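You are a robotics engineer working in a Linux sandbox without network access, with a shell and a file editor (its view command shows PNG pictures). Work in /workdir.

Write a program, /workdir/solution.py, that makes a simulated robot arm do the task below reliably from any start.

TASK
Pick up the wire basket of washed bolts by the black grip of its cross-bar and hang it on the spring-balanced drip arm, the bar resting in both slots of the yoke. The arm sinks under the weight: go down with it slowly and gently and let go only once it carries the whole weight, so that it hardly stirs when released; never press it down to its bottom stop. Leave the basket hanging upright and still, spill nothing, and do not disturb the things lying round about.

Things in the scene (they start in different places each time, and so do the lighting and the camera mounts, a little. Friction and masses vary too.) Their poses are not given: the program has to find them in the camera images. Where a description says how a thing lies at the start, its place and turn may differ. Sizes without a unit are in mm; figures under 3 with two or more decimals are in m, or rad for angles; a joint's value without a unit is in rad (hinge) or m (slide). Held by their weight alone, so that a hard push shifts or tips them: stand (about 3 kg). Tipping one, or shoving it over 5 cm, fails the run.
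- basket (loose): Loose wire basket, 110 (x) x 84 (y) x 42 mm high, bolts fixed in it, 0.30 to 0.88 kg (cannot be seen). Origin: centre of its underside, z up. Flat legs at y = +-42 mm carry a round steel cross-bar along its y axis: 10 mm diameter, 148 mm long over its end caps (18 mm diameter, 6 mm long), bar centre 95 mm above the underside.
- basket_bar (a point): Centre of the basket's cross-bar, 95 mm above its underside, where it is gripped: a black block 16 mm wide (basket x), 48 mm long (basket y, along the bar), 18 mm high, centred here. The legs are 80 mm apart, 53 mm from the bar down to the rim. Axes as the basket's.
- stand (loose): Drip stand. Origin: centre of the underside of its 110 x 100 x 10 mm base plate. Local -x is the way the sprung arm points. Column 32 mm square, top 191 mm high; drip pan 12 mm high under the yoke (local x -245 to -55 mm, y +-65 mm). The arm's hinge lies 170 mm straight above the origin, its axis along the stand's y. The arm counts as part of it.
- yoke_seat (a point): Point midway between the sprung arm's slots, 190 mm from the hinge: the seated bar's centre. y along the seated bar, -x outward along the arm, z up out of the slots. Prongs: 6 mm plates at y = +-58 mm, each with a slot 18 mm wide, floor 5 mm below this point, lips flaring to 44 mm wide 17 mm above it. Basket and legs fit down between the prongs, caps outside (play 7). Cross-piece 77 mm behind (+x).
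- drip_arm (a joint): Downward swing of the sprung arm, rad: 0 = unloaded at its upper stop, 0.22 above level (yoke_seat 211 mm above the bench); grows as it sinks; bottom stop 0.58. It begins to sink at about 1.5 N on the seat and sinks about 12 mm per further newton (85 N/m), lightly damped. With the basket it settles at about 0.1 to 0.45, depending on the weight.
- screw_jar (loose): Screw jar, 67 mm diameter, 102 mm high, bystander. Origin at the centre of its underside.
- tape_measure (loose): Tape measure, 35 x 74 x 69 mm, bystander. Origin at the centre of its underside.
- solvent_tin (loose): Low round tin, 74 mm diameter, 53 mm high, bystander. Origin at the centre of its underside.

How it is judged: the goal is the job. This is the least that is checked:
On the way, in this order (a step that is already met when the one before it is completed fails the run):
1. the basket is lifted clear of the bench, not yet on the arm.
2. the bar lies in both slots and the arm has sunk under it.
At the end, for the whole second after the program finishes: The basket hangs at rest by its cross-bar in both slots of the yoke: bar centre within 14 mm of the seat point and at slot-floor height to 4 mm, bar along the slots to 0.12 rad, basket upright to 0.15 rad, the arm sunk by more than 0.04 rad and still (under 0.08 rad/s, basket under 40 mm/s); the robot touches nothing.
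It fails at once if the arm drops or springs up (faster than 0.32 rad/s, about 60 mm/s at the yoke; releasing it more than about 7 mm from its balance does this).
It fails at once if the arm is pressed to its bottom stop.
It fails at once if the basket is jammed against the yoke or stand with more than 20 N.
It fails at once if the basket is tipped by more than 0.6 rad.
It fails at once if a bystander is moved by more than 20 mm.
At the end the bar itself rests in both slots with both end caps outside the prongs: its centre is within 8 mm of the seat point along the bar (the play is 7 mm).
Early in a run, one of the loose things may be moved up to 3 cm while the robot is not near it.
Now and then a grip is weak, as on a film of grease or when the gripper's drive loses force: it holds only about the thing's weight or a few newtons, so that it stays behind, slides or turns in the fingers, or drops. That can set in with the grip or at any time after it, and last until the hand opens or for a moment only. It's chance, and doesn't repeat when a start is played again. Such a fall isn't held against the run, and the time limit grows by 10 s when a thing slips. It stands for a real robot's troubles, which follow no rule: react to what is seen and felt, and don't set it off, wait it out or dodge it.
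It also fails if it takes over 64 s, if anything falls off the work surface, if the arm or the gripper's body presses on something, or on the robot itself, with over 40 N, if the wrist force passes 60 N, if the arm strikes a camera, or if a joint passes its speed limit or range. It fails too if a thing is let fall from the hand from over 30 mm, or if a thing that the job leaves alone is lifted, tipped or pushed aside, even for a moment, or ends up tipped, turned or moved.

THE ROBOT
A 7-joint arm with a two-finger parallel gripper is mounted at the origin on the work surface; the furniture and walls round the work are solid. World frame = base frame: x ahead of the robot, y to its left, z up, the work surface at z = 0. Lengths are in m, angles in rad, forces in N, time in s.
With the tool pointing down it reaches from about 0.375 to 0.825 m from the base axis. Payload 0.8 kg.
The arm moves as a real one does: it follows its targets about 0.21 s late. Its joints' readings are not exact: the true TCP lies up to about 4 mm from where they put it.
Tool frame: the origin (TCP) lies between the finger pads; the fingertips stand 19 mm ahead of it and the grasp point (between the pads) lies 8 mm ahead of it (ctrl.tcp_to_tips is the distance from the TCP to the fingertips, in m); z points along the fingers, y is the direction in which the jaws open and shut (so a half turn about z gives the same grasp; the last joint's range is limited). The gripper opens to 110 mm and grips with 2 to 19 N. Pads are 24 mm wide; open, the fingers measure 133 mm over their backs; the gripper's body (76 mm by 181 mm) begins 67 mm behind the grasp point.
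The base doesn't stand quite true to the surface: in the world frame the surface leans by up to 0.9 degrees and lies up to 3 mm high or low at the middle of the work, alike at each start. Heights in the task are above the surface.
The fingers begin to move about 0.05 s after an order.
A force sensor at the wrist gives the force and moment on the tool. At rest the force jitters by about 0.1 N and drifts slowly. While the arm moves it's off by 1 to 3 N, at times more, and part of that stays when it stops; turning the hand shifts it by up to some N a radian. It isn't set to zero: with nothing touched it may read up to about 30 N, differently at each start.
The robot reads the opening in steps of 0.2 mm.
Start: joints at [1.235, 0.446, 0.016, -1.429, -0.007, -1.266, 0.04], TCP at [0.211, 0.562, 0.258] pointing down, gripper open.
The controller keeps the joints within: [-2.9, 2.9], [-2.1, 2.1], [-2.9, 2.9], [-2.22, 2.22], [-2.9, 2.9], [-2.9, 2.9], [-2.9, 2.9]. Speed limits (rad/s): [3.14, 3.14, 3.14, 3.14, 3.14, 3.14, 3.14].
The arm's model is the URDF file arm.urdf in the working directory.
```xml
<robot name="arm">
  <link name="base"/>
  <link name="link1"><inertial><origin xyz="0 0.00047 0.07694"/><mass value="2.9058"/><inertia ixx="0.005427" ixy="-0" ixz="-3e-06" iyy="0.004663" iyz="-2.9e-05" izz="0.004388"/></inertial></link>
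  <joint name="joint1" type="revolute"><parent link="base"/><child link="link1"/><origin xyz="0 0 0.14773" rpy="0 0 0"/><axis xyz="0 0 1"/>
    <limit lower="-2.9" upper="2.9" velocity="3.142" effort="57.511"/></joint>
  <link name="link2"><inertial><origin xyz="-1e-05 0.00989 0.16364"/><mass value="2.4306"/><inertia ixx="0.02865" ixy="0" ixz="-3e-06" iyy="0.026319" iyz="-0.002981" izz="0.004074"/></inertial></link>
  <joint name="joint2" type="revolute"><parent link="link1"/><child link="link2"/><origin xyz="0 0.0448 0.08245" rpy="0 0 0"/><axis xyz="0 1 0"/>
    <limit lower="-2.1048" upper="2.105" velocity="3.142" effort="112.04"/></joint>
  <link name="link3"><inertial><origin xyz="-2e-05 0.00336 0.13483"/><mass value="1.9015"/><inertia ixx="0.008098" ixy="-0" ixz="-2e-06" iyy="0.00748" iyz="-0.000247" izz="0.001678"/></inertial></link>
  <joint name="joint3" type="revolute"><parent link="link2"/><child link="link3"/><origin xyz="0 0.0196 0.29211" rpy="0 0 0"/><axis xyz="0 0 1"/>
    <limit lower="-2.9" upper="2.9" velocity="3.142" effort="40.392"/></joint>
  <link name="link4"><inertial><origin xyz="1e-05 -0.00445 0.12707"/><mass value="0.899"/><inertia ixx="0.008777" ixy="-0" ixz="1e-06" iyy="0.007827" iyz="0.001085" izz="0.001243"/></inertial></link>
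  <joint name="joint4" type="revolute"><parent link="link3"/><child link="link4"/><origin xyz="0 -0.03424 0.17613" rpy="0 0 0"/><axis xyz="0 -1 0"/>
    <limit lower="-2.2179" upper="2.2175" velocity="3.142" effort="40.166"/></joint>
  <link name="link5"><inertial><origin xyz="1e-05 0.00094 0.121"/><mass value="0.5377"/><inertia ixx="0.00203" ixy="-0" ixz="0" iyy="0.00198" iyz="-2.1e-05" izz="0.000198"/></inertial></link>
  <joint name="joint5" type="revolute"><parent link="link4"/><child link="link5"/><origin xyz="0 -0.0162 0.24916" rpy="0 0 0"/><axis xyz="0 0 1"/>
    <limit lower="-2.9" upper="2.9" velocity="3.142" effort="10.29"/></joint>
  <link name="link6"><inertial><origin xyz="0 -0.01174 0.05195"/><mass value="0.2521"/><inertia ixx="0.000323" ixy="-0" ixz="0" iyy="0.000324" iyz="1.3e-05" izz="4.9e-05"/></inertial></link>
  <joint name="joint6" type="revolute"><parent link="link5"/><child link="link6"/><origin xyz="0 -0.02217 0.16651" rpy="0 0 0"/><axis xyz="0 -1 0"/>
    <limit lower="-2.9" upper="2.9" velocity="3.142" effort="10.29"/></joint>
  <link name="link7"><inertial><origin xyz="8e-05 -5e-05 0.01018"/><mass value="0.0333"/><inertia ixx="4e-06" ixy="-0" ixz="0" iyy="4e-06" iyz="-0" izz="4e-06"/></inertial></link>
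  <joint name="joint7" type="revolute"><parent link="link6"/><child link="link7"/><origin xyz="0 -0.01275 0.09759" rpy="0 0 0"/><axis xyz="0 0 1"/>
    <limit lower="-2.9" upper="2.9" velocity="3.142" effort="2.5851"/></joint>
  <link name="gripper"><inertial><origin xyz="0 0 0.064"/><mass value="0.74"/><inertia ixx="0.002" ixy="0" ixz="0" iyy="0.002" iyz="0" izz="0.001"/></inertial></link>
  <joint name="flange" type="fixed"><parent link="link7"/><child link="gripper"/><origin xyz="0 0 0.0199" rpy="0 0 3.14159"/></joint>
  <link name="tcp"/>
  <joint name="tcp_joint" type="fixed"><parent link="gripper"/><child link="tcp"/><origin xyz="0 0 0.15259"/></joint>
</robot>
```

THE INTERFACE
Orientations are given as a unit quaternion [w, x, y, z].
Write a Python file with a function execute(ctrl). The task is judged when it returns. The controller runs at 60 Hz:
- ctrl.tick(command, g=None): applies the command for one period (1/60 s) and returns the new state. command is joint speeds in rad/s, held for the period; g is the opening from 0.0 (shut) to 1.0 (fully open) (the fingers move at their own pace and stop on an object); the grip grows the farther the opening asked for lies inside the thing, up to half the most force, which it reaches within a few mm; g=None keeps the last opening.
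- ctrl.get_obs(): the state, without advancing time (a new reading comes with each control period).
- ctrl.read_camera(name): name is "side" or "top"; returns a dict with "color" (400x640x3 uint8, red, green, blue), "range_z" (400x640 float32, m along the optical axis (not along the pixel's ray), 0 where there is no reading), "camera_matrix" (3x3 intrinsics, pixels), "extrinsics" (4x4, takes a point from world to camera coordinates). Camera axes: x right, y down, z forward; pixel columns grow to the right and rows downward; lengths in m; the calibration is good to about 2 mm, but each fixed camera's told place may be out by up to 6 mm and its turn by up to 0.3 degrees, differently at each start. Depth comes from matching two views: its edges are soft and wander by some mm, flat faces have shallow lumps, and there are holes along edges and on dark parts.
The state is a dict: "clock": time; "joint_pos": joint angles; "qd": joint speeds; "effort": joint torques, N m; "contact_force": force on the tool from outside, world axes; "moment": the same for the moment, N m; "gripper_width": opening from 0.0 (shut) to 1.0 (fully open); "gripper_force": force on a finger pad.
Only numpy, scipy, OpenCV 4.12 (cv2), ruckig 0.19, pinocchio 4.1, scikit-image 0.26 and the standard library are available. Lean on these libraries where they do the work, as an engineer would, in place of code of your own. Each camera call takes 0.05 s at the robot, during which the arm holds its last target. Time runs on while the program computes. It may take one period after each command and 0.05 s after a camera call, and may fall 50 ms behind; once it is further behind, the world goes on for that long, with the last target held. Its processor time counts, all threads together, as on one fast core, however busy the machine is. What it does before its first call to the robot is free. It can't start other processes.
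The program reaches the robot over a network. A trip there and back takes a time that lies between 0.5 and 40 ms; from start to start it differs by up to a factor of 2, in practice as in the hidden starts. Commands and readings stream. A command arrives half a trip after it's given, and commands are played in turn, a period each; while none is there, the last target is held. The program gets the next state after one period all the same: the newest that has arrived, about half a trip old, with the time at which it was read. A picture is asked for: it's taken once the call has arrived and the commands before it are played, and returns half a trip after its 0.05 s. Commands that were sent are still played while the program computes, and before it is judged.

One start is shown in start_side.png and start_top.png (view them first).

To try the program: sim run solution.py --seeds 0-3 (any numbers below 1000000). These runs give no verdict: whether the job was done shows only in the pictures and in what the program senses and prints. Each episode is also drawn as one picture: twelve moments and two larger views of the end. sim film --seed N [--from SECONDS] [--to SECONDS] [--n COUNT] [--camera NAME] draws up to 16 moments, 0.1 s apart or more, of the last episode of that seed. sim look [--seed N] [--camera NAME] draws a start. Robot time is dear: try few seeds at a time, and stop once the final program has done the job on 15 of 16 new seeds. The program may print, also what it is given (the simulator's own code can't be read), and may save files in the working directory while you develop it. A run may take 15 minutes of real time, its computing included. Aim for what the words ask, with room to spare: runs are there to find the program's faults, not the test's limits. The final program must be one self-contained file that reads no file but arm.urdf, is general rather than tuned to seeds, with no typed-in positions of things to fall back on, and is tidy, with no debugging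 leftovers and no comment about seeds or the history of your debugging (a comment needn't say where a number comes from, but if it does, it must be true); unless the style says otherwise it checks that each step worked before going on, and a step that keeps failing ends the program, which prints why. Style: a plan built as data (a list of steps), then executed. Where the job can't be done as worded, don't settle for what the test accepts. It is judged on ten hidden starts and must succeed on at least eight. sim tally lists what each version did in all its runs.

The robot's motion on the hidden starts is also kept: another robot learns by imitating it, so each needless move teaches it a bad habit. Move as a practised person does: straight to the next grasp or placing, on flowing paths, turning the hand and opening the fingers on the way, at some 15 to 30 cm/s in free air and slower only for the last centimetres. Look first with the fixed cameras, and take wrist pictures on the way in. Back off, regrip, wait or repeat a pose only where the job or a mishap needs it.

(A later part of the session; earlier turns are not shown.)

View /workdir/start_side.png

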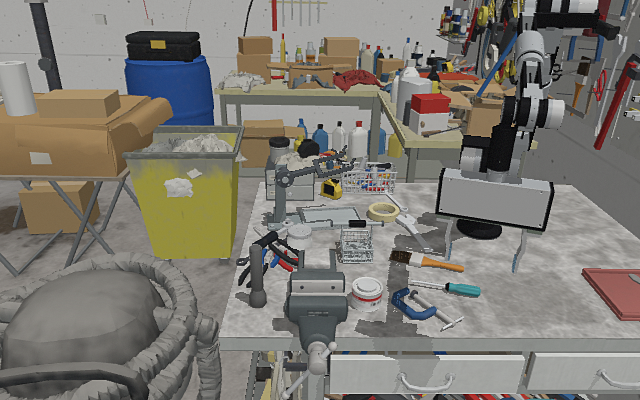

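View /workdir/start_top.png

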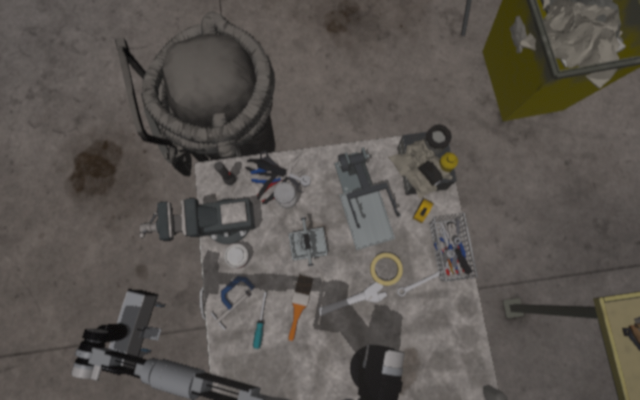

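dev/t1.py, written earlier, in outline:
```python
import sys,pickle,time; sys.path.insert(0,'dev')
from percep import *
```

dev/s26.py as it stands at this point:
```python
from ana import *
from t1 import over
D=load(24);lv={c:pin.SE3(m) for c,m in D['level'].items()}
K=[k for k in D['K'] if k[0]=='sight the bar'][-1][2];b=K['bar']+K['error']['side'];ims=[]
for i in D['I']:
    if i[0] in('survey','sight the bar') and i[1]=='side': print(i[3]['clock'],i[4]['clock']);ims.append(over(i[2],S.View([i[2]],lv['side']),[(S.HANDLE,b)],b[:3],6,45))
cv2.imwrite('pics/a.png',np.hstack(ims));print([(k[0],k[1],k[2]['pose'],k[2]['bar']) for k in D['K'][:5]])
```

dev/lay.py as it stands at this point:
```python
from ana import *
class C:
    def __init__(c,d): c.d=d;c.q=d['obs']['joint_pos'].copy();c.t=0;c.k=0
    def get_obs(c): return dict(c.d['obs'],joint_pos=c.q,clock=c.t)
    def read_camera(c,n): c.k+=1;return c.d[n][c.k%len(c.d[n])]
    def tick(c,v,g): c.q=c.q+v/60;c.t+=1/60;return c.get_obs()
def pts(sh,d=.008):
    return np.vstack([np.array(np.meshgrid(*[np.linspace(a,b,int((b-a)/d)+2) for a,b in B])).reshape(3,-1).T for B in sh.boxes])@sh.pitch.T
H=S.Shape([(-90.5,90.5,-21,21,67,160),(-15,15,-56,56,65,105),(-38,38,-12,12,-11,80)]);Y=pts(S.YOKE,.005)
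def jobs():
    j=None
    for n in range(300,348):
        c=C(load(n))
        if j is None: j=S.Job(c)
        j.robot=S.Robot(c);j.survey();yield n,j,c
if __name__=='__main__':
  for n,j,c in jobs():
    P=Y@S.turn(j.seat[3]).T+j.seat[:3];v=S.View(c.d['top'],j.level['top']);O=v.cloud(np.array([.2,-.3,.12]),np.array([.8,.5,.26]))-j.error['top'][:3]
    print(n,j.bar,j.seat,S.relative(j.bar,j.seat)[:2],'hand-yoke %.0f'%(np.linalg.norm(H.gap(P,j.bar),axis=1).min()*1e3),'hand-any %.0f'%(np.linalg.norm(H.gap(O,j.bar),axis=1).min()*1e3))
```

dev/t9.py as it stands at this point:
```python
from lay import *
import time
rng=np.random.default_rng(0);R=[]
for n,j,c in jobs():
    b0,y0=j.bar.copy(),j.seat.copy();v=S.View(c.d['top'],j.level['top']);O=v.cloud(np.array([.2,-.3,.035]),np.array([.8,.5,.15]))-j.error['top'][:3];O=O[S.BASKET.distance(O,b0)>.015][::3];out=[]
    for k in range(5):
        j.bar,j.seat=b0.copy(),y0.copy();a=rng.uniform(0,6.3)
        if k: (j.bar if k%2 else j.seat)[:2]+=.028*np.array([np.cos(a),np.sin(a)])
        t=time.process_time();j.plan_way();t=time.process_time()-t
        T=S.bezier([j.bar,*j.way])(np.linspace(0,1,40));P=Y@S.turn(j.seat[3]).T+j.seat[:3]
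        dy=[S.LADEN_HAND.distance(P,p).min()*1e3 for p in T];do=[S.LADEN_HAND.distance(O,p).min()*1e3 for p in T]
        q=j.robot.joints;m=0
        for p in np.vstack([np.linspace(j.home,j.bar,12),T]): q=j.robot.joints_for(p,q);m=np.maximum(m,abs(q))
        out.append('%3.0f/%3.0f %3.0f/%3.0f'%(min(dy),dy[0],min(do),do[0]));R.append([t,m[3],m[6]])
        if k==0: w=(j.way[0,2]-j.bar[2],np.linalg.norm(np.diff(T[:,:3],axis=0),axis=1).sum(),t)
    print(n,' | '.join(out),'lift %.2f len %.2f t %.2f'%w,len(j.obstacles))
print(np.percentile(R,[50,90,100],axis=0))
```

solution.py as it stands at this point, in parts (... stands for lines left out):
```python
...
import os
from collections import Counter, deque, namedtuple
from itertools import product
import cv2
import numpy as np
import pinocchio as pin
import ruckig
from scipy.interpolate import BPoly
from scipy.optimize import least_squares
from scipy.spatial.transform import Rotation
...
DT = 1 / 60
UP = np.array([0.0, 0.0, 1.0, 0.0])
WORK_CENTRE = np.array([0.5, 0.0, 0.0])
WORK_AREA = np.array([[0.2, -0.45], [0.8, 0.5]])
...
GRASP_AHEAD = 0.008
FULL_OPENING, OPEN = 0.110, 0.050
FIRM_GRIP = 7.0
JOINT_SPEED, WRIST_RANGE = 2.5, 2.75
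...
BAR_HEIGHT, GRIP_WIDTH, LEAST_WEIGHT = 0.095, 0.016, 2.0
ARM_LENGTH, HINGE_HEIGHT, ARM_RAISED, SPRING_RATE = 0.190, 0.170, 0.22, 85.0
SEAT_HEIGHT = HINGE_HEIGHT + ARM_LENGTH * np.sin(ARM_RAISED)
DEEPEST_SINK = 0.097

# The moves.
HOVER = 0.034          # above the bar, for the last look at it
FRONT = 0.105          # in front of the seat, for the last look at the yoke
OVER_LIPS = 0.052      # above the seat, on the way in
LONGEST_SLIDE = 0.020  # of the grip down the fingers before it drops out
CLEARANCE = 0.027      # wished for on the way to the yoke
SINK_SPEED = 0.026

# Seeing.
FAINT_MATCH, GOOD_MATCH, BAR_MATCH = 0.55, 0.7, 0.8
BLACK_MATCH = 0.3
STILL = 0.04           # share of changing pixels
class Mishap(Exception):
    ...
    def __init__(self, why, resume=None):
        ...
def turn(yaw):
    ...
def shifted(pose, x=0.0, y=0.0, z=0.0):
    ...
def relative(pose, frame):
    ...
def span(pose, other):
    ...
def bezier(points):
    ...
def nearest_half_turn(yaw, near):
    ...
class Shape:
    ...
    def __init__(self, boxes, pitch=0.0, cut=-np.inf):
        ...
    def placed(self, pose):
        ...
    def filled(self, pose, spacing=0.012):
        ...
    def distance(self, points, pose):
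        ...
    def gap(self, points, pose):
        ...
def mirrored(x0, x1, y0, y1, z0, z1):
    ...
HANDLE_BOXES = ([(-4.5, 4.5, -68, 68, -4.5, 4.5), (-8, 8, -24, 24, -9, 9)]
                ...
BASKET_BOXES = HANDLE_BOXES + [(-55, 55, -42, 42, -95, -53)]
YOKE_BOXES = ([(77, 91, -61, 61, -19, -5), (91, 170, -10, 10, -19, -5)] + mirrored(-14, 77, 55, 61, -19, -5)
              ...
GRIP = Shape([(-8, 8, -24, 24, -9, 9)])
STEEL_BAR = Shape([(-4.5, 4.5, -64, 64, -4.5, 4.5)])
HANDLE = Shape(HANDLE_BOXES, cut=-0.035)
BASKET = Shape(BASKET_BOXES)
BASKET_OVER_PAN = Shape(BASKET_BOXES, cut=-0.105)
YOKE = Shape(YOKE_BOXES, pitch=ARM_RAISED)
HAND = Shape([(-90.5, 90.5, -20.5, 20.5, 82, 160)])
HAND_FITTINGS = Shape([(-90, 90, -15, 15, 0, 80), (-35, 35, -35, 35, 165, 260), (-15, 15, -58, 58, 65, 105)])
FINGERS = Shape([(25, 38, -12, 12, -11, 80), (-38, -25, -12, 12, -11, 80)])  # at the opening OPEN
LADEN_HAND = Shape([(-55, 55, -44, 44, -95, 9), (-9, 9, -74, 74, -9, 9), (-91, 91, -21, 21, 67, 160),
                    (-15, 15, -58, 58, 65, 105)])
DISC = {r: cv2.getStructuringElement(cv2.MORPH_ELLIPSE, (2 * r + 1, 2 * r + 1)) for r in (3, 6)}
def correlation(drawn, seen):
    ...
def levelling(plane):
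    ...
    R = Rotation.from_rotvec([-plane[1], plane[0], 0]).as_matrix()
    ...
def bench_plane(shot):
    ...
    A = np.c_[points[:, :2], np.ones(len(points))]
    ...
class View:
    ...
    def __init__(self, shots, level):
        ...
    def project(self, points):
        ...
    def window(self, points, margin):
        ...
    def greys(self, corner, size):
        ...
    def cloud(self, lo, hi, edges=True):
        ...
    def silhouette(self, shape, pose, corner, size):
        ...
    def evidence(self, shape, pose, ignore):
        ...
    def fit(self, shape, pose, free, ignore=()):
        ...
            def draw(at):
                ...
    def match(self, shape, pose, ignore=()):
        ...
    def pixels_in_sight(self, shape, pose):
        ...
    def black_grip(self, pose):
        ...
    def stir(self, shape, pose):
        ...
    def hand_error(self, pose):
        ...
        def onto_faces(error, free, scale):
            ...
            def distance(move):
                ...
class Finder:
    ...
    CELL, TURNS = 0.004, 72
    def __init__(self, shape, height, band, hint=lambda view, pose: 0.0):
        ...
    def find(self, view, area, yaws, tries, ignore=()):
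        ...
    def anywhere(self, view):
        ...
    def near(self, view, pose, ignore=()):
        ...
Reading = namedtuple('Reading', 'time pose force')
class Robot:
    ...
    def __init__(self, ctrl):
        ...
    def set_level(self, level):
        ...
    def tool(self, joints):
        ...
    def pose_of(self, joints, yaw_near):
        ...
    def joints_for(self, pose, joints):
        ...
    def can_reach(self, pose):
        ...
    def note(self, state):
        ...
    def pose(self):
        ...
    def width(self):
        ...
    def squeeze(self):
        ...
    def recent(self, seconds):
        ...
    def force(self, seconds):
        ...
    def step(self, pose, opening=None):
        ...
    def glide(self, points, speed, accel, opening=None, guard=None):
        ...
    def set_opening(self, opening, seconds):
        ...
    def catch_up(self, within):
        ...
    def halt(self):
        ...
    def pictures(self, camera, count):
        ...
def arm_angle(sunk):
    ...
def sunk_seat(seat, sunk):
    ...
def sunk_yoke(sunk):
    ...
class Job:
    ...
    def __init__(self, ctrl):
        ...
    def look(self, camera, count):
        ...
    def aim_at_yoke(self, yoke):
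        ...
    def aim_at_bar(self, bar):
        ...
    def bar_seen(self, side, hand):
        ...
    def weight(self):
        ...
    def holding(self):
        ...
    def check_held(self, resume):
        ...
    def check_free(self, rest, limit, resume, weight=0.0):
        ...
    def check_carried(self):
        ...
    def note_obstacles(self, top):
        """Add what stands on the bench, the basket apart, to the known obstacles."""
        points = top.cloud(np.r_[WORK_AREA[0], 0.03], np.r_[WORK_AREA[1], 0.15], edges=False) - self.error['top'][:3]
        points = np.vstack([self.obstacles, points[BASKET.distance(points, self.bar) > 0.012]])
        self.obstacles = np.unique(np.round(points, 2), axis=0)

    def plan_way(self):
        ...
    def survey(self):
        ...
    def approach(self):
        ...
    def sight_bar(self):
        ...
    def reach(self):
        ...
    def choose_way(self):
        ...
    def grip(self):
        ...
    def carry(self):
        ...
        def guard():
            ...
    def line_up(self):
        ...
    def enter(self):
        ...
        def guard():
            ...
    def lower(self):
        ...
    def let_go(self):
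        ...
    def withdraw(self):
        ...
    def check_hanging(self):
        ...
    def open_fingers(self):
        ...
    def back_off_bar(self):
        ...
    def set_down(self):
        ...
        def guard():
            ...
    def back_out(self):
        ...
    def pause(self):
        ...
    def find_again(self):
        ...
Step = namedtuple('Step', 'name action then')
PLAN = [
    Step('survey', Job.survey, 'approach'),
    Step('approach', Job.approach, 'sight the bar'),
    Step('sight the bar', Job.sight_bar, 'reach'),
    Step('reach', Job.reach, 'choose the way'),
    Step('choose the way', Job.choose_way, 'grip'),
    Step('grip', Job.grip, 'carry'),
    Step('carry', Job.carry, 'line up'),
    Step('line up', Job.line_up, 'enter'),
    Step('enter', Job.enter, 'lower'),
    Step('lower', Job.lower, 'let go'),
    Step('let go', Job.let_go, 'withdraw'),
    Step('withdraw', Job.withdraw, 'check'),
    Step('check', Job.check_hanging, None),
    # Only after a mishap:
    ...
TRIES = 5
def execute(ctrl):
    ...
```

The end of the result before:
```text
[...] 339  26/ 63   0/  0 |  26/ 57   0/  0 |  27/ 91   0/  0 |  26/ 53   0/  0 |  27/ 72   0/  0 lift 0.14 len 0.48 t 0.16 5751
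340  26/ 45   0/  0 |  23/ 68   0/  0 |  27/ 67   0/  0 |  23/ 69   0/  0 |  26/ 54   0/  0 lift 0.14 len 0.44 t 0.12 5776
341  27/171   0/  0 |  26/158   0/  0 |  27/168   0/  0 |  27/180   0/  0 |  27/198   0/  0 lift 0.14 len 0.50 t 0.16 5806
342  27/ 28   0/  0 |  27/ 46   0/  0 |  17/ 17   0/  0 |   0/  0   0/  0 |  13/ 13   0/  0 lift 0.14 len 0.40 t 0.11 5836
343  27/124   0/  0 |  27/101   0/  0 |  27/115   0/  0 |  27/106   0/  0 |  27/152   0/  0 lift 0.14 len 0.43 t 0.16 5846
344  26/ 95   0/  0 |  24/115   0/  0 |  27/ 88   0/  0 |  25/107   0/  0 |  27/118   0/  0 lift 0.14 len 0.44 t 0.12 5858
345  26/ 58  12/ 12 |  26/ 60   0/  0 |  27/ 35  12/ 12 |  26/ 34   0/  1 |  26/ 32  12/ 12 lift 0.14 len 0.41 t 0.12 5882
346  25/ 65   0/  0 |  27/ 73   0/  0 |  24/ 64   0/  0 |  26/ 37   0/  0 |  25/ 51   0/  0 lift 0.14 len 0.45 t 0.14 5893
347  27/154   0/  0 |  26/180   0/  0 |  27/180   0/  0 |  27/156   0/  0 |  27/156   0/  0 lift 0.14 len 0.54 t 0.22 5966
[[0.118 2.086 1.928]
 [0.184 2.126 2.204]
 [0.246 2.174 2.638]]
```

```bash
cd /workdir; sed -i 's/j.robot=S.Robot(c);j.survey()/j.robot=S.Robot(c);j.obstacles=np.zeros((0,3));j.survey()/' dev/lay.py; sed -i 's/O\[S.BASKET.distance(O,b0)>.015\]/O[S.LADEN_HAND.distance(O,b0)>.012]/' dev/t9.py
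python3 - <<'E'
s=open('solution.py').read()
s=s.replace("points[BASKET.distance(points, self.bar) > 0.012]","points[LADEN_HAND.distance(points, self.bar) > 0.02]").replace("np.r_[WORK_AREA[0], 0.03], np.r_[WORK_AREA[1], 0.15]","np.r_[WORK_AREA[0], 0.04], np.r_[WORK_AREA[1], 0.15]")
s=s.replace("CLEARANCE = 0.027","CLEARANCE = 0.024")
open('solution.py','w').write(s)
E
python3 dev/t9.py
cat > dev/t10.py <<'E'
from lay import *
from t1 import over
ims=[]
for n,j,c in jobs():
  if n in(301,328,331,347):
    v=S.View(c.d['side'],j.level['side']);e=v.hand_error(j.robot.pose);ign=[(S.FINGERS,j.bar+e+S.HOVER*S.UP)];b,q=v.fit(S.HANDLE,j.bar+e,[0,1,3],ign)
    cc,shn,us=v.evidence(S.HANDLE,b,ign);ims.append(np.vstack([over(c.d['side'][0],v,[(S.HANDLE,b)],b[:3],6,40),cv2.resize(np.uint8(np.dstack([shn*us+.3*~us,shn*us,v.silhouette(S.HANDLE,b,cc,shn.shape)*us])*255),(480,300),interpolation=0)]))
cv2.imwrite('pics/a.png',np.hstack(ims))
E
python3 dev/t10.py
```

View /workdir/pics/a.png

```text
300  26/145  13/ 13 |  26/173   0/  0 |  26/142  13/ 13 |  25/144  14/ 14 |  26/172  13/ 13 lift 0.06 len 0.37 t 0.06 1733
301  26/ 39   0/ 12 |  25/ 25   0/  0 |  25/ 66   0/ 12 |  25/ 36   0/  0 |  25/ 54   0/ 12 lift 0.06 len 0.43 t 0.01 1628
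302  26/131   1/ 14 |  27/127   0/  0 |  26/156   1/ 14 |  26/132   0/  0 |  26/158   0/ 14 lift 0.06 len 0.41 t 0.00 1629
303  24/ 55   1/ 12 |  22/ 27   0/  0 |  24/ 51   0/ 12 |  23/ 82   0/  0 |  22/ 32   1/ 12 lift 0.06 len 0.34 t 0.01 1749
304  24/142  11/ 14 |  25/158   6/ 13 |  25/165  10/ 14 |  24/125  20/ 22 |  25/157  10/ 14 lift 0.06 len 0.42 t 0.00 1684
305  25/ 72   3/ 13 |  23/ 68   0/  0 |  26/ 79   4/ 13 |  24/ 48   0/  0 |  25/ 93   0/ 13 lift 0.06 len 0.36 t 0.00 1693
306  27/117  11/ 12 |  26/140   4/  7 |  27/101  12/ 12 |  24/ 92   0/  0 |  26/119  11/ 12 lift 0.14 len 0.46 t 0.06 1704
307  24/ 79   8/ 14 |  24/ 89   3/  3 |  24/101  14/ 14 |  22/ 62   0/  0 |  22/ 53   9/ 14 lift 0.06 len 0.36 t 0.01 1626
308  25/133  11/ 13 |  26/160   0/  0 |  25/146  11/ 13 |  26/159   0/  0 |  26/113   9/ 13 lift 0.06 len 0.37 t 0.00 1704
309  17/ 31  12/ 12 |  21/ 57   0/  0 |  19/ 45  12/ 12 |  16/ 39   7/  7 |  22/ 58  12/ 12 lift 0.14 len 0.41 t 0.05 1637
310  25/112  13/ 13 |  26/139   0/  0 |  26/136  13/ 13 |  24/118  10/ 10 |  23/ 86  13/ 13 lift 0.06 len 0.35 t 0.00 1732
311  24/101   8/ 14 |  24/114   0/  0 |  25/128   7/ 14 |  23/127   0/  0 |  24/ 97   8/ 14 lift 0.10 len 0.46 t 0.04 1722
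312  24/ 66  12/ 14 |  22/ 92   0/  0 |  25/ 55  13/ 14 |  25/ 57   0/  0 |  25/ 39  14/ 14 lift 0.06 len 0.34 t 0.01 1705
313  26/135  13/ 13 |  26/160   0/  0 |  26/149  13/ 13 |  26/158   0/  0 |  26/122  13/ 13 lift 0.06 len 0.37 t 0.00 1657
314  23/ 83  13/ 13 |  24/ 71   2/  2 |  24/ 73  10/ 13 |  24/ 76   0/  0 |  25/ 83   9/ 13 lift 0.10 len 0.35 t 0.02 1625
315  25/145  10/ 12 |  25/130   0/  0 |  26/151  10/ 12 |  26/131   0/  0 |  26/133  12/ 12 lift 0.06 len 0.40 t 0.06 1676
316  25/108  13/ 15 |  25/120   0/  0 |  24/108  11/ 15 |  25/ 80   0/  4 |  25/ 89   8/ 15 lift 0.06 len 0.37 t 0.00 1699
317  27/146  12/ 12 |  26/123   0/  0 |  27/165  12/ 12 |  27/160   0/  0 |  27/172  12/ 12 lift 0.06 len 0.36 t 0.00 1720
318  22/127  12/ 12 |  22/115   0/  0 |  23/132  12/ 12 |  24/102   0/  0 |  24/137  12/ 12 lift 0.14 len 0.53 t 0.05 1604
319  27/201  13/ 13 |  26/220   0/  0 |  27/212  13/ 13 |  26/180   0/  0 |  27/228  13/ 13 lift 0.06 len 0.43 t 0.00 1639
320  24/ 57  11/ 13 |  23/ 85   0/  0 |  24/ 84  11/ 13 |  22/ 46   5/  5 |  22/ 30   0/ 13 lift 0.06 len 0.33 t 0.01 1568
321  21/ 26  12/ 20 |  23/ 41   0/  0 |  23/ 42  12/ 20 |  20/ 28   0/  0 |  23/ 53  11/ 20 lift 0.06 len 0.38 t 0.04 1626
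322  19/ 37   3/ 14 |  17/ 40  11/ 11 |  22/ 64   7/ 14 |  16/ 38  12/ 12 |  22/ 65   7/ 14 lift 0.10 len 0.38 t 0.05 1637
323  25/ 93   7/ 12 |  26/ 76   2/ 10 |  26/ 87   9/ 12 |  26/ 67   0/  0 |  26/ 87   9/ 12 lift 0.06 len 0.33 t 0.00 1750
324  11/ 11  12/ 13 |  27/ 29   0/  0 |  25/ 26   6/ 13 |  17/ 17   0/  0 |   0/  0  13/ 13 lift 0.14 len 0.37 t 0.05 1681
325  17/ 17   5/ 12 |   0/  0   7/  7 |   0/  0  12/ 12 |  21/ 34   0/  0 |   0/  0  11/ 12 lift 0.10 len 0.37 t 0.03 1737
326  25/155  12/ 16 |  25/154   3/  7 |  25/182  13/ 16 |  25/152   4/  8 |  24/127  12/ 16 lift 0.06 len 0.43 t 0.00 1703
327  27/102  14/ 14 |  27/ 75  13/ 13 |  27/120  14/ 14 |  26/ 93   0/  0 |  26/ 80  14/ 14 lift 0.06 len 0.36 t 0.00 1664
328  22/ 42  10/ 12 |  21/ 30   1/  1 |  23/ 67  12/ 12 |  23/ 62   0/  0 |  18/ 25  10/ 12 lift 0.14 len 0.48 t 0.06 1588
329  24/107  10/ 15 |  24/106   5/  5 |  24/134  14/ 15 |  26/127   0/  0 |  24/134  14/ 15 lift 0.06 len 0.42 t 0.01 1714
330  26/ 49  11/ 12 |  26/ 70   2/  2 |  26/ 36  12/ 12 |  26/ 26   0/  0 |  21/ 21   5/ 12 lift 0.06 len 0.29 t 0.00 1695
331  27/137   5/ 12 |  27/126   6/  6 |  27/121   6/ 12 |  27/115  11/ 16 |  27/132   7/ 12 lift 0.06 len 0.40 t 0.00 1640
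332  27/193  13/ 13 |  27/211  11/ 11 |  26/186  11/ 13 |  26/184  10/ 17 |  27/221  12/ 13 lift 0.06 len 0.43 t 0.00 1678
333  21/ 32   0/ 12 |  23/ 60   0/  0 |  24/ 54  11/ 12 |  12/ 12   0/  0 |  18/ 33   0/ 12 lift 0.06 len 0.33 t 0.04 1718
334  24/ 51   8/ 12 |  23/ 48   0/  0 |  23/ 24   2/ 12 |  24/ 75   2/  2 |  25/ 75  10/ 12 lift 0.06 len 0.36 t 0.01 1698
335  25/ 73   0/ 12 |  24/ 50   0/  0 |  26/ 82   0/ 12 |  26/ 59   1/  2 |  26/101   0/ 12 lift 0.06 len 0.36 t 0.00 1793
336  27/113   0/ 13 |  27/141   0/ 12 |  27/ 90   0/ 13 |  27/ 88   0/  5 |  27/141   0/ 13 lift 0.06 len 0.39 t 0.00 1721
337  26/192  12/ 12 |  26/214   0/  0 |  26/213  12/ 12 |  26/189  10/ 10 |  26/196  12/ 12 lift 0.06 len 0.46 t 0.00 1680
338  25/129   9/ 12 |  26/132   0/  0 |  24/120   8/ 12 |  25/131  12/ 14 |  25/139  11/ 12 lift 0.06 len 0.37 t 0.00 1647
339  24/ 63   0/ 12 |  26/ 57   0/  0 |  25/ 91   0/ 12 |  26/ 53   0/  0 |  24/ 72   0/ 12 lift 0.06 len 0.38 t 0.00 1706
340  24/ 45   1/ 13 |  25/ 68   0/  0 |  25/ 67   1/ 13 |  25/ 69   0/  0 |  26/ 54   0/ 13 lift 0.06 len 0.34 t 0.00 1651
341  26/171  10/ 15 |  26/158   0/  0 |  26/168  10/ 15 |  26/180  10/ 10 |  26/198  10/ 15 lift 0.06 len 0.41 t 0.00 1665
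342  26/ 28   3/ 14 |  26/ 46   3/  9 |  17/ 17   0/ 14 |   0/  0   0/  0 |  13/ 13  11/ 14 lift 0.06 len 0.30 t 0.00 1578
343  27/124  12/ 13 |  27/101   0/  0 |  27/115   9/ 13 |  27/106   0/  0 |  27/152  12/ 13 lift 0.06 len 0.37 t 0.00 1618
344  24/ 95   6/ 12 |  25/115   0/  0 |  25/ 88   7/ 12 |  24/107   0/  0 |  26/118   7/ 12 lift 0.06 len 0.33 t 0.00 1698
345  26/ 58   0/ 12 |  27/ 60   0/  0 |  26/ 35   0/ 12 |  26/ 34   0/  0 |  24/ 32   0/ 12 lift 0.06 len 0.34 t 0.00 1673
346  25/ 65   0/ 17 |  26/ 73   0/  0 |  24/ 64   0/ 17 |  26/ 37   3/ 11 |  26/ 51   1/ 17 lift 0.06 len 0.36 t 0.00 1653
347  25/154  12/ 12 |  25/180   0/  0 |  25/180  12/ 12 |  25/156   3/ 15 |  25/156  12/ 12 lift 0.14 len 0.49 t 0.07 1746
[[0.003 2.099 1.928]
 [0.06  2.162 2.204]
 [0.085 2.215 2.638]]
```

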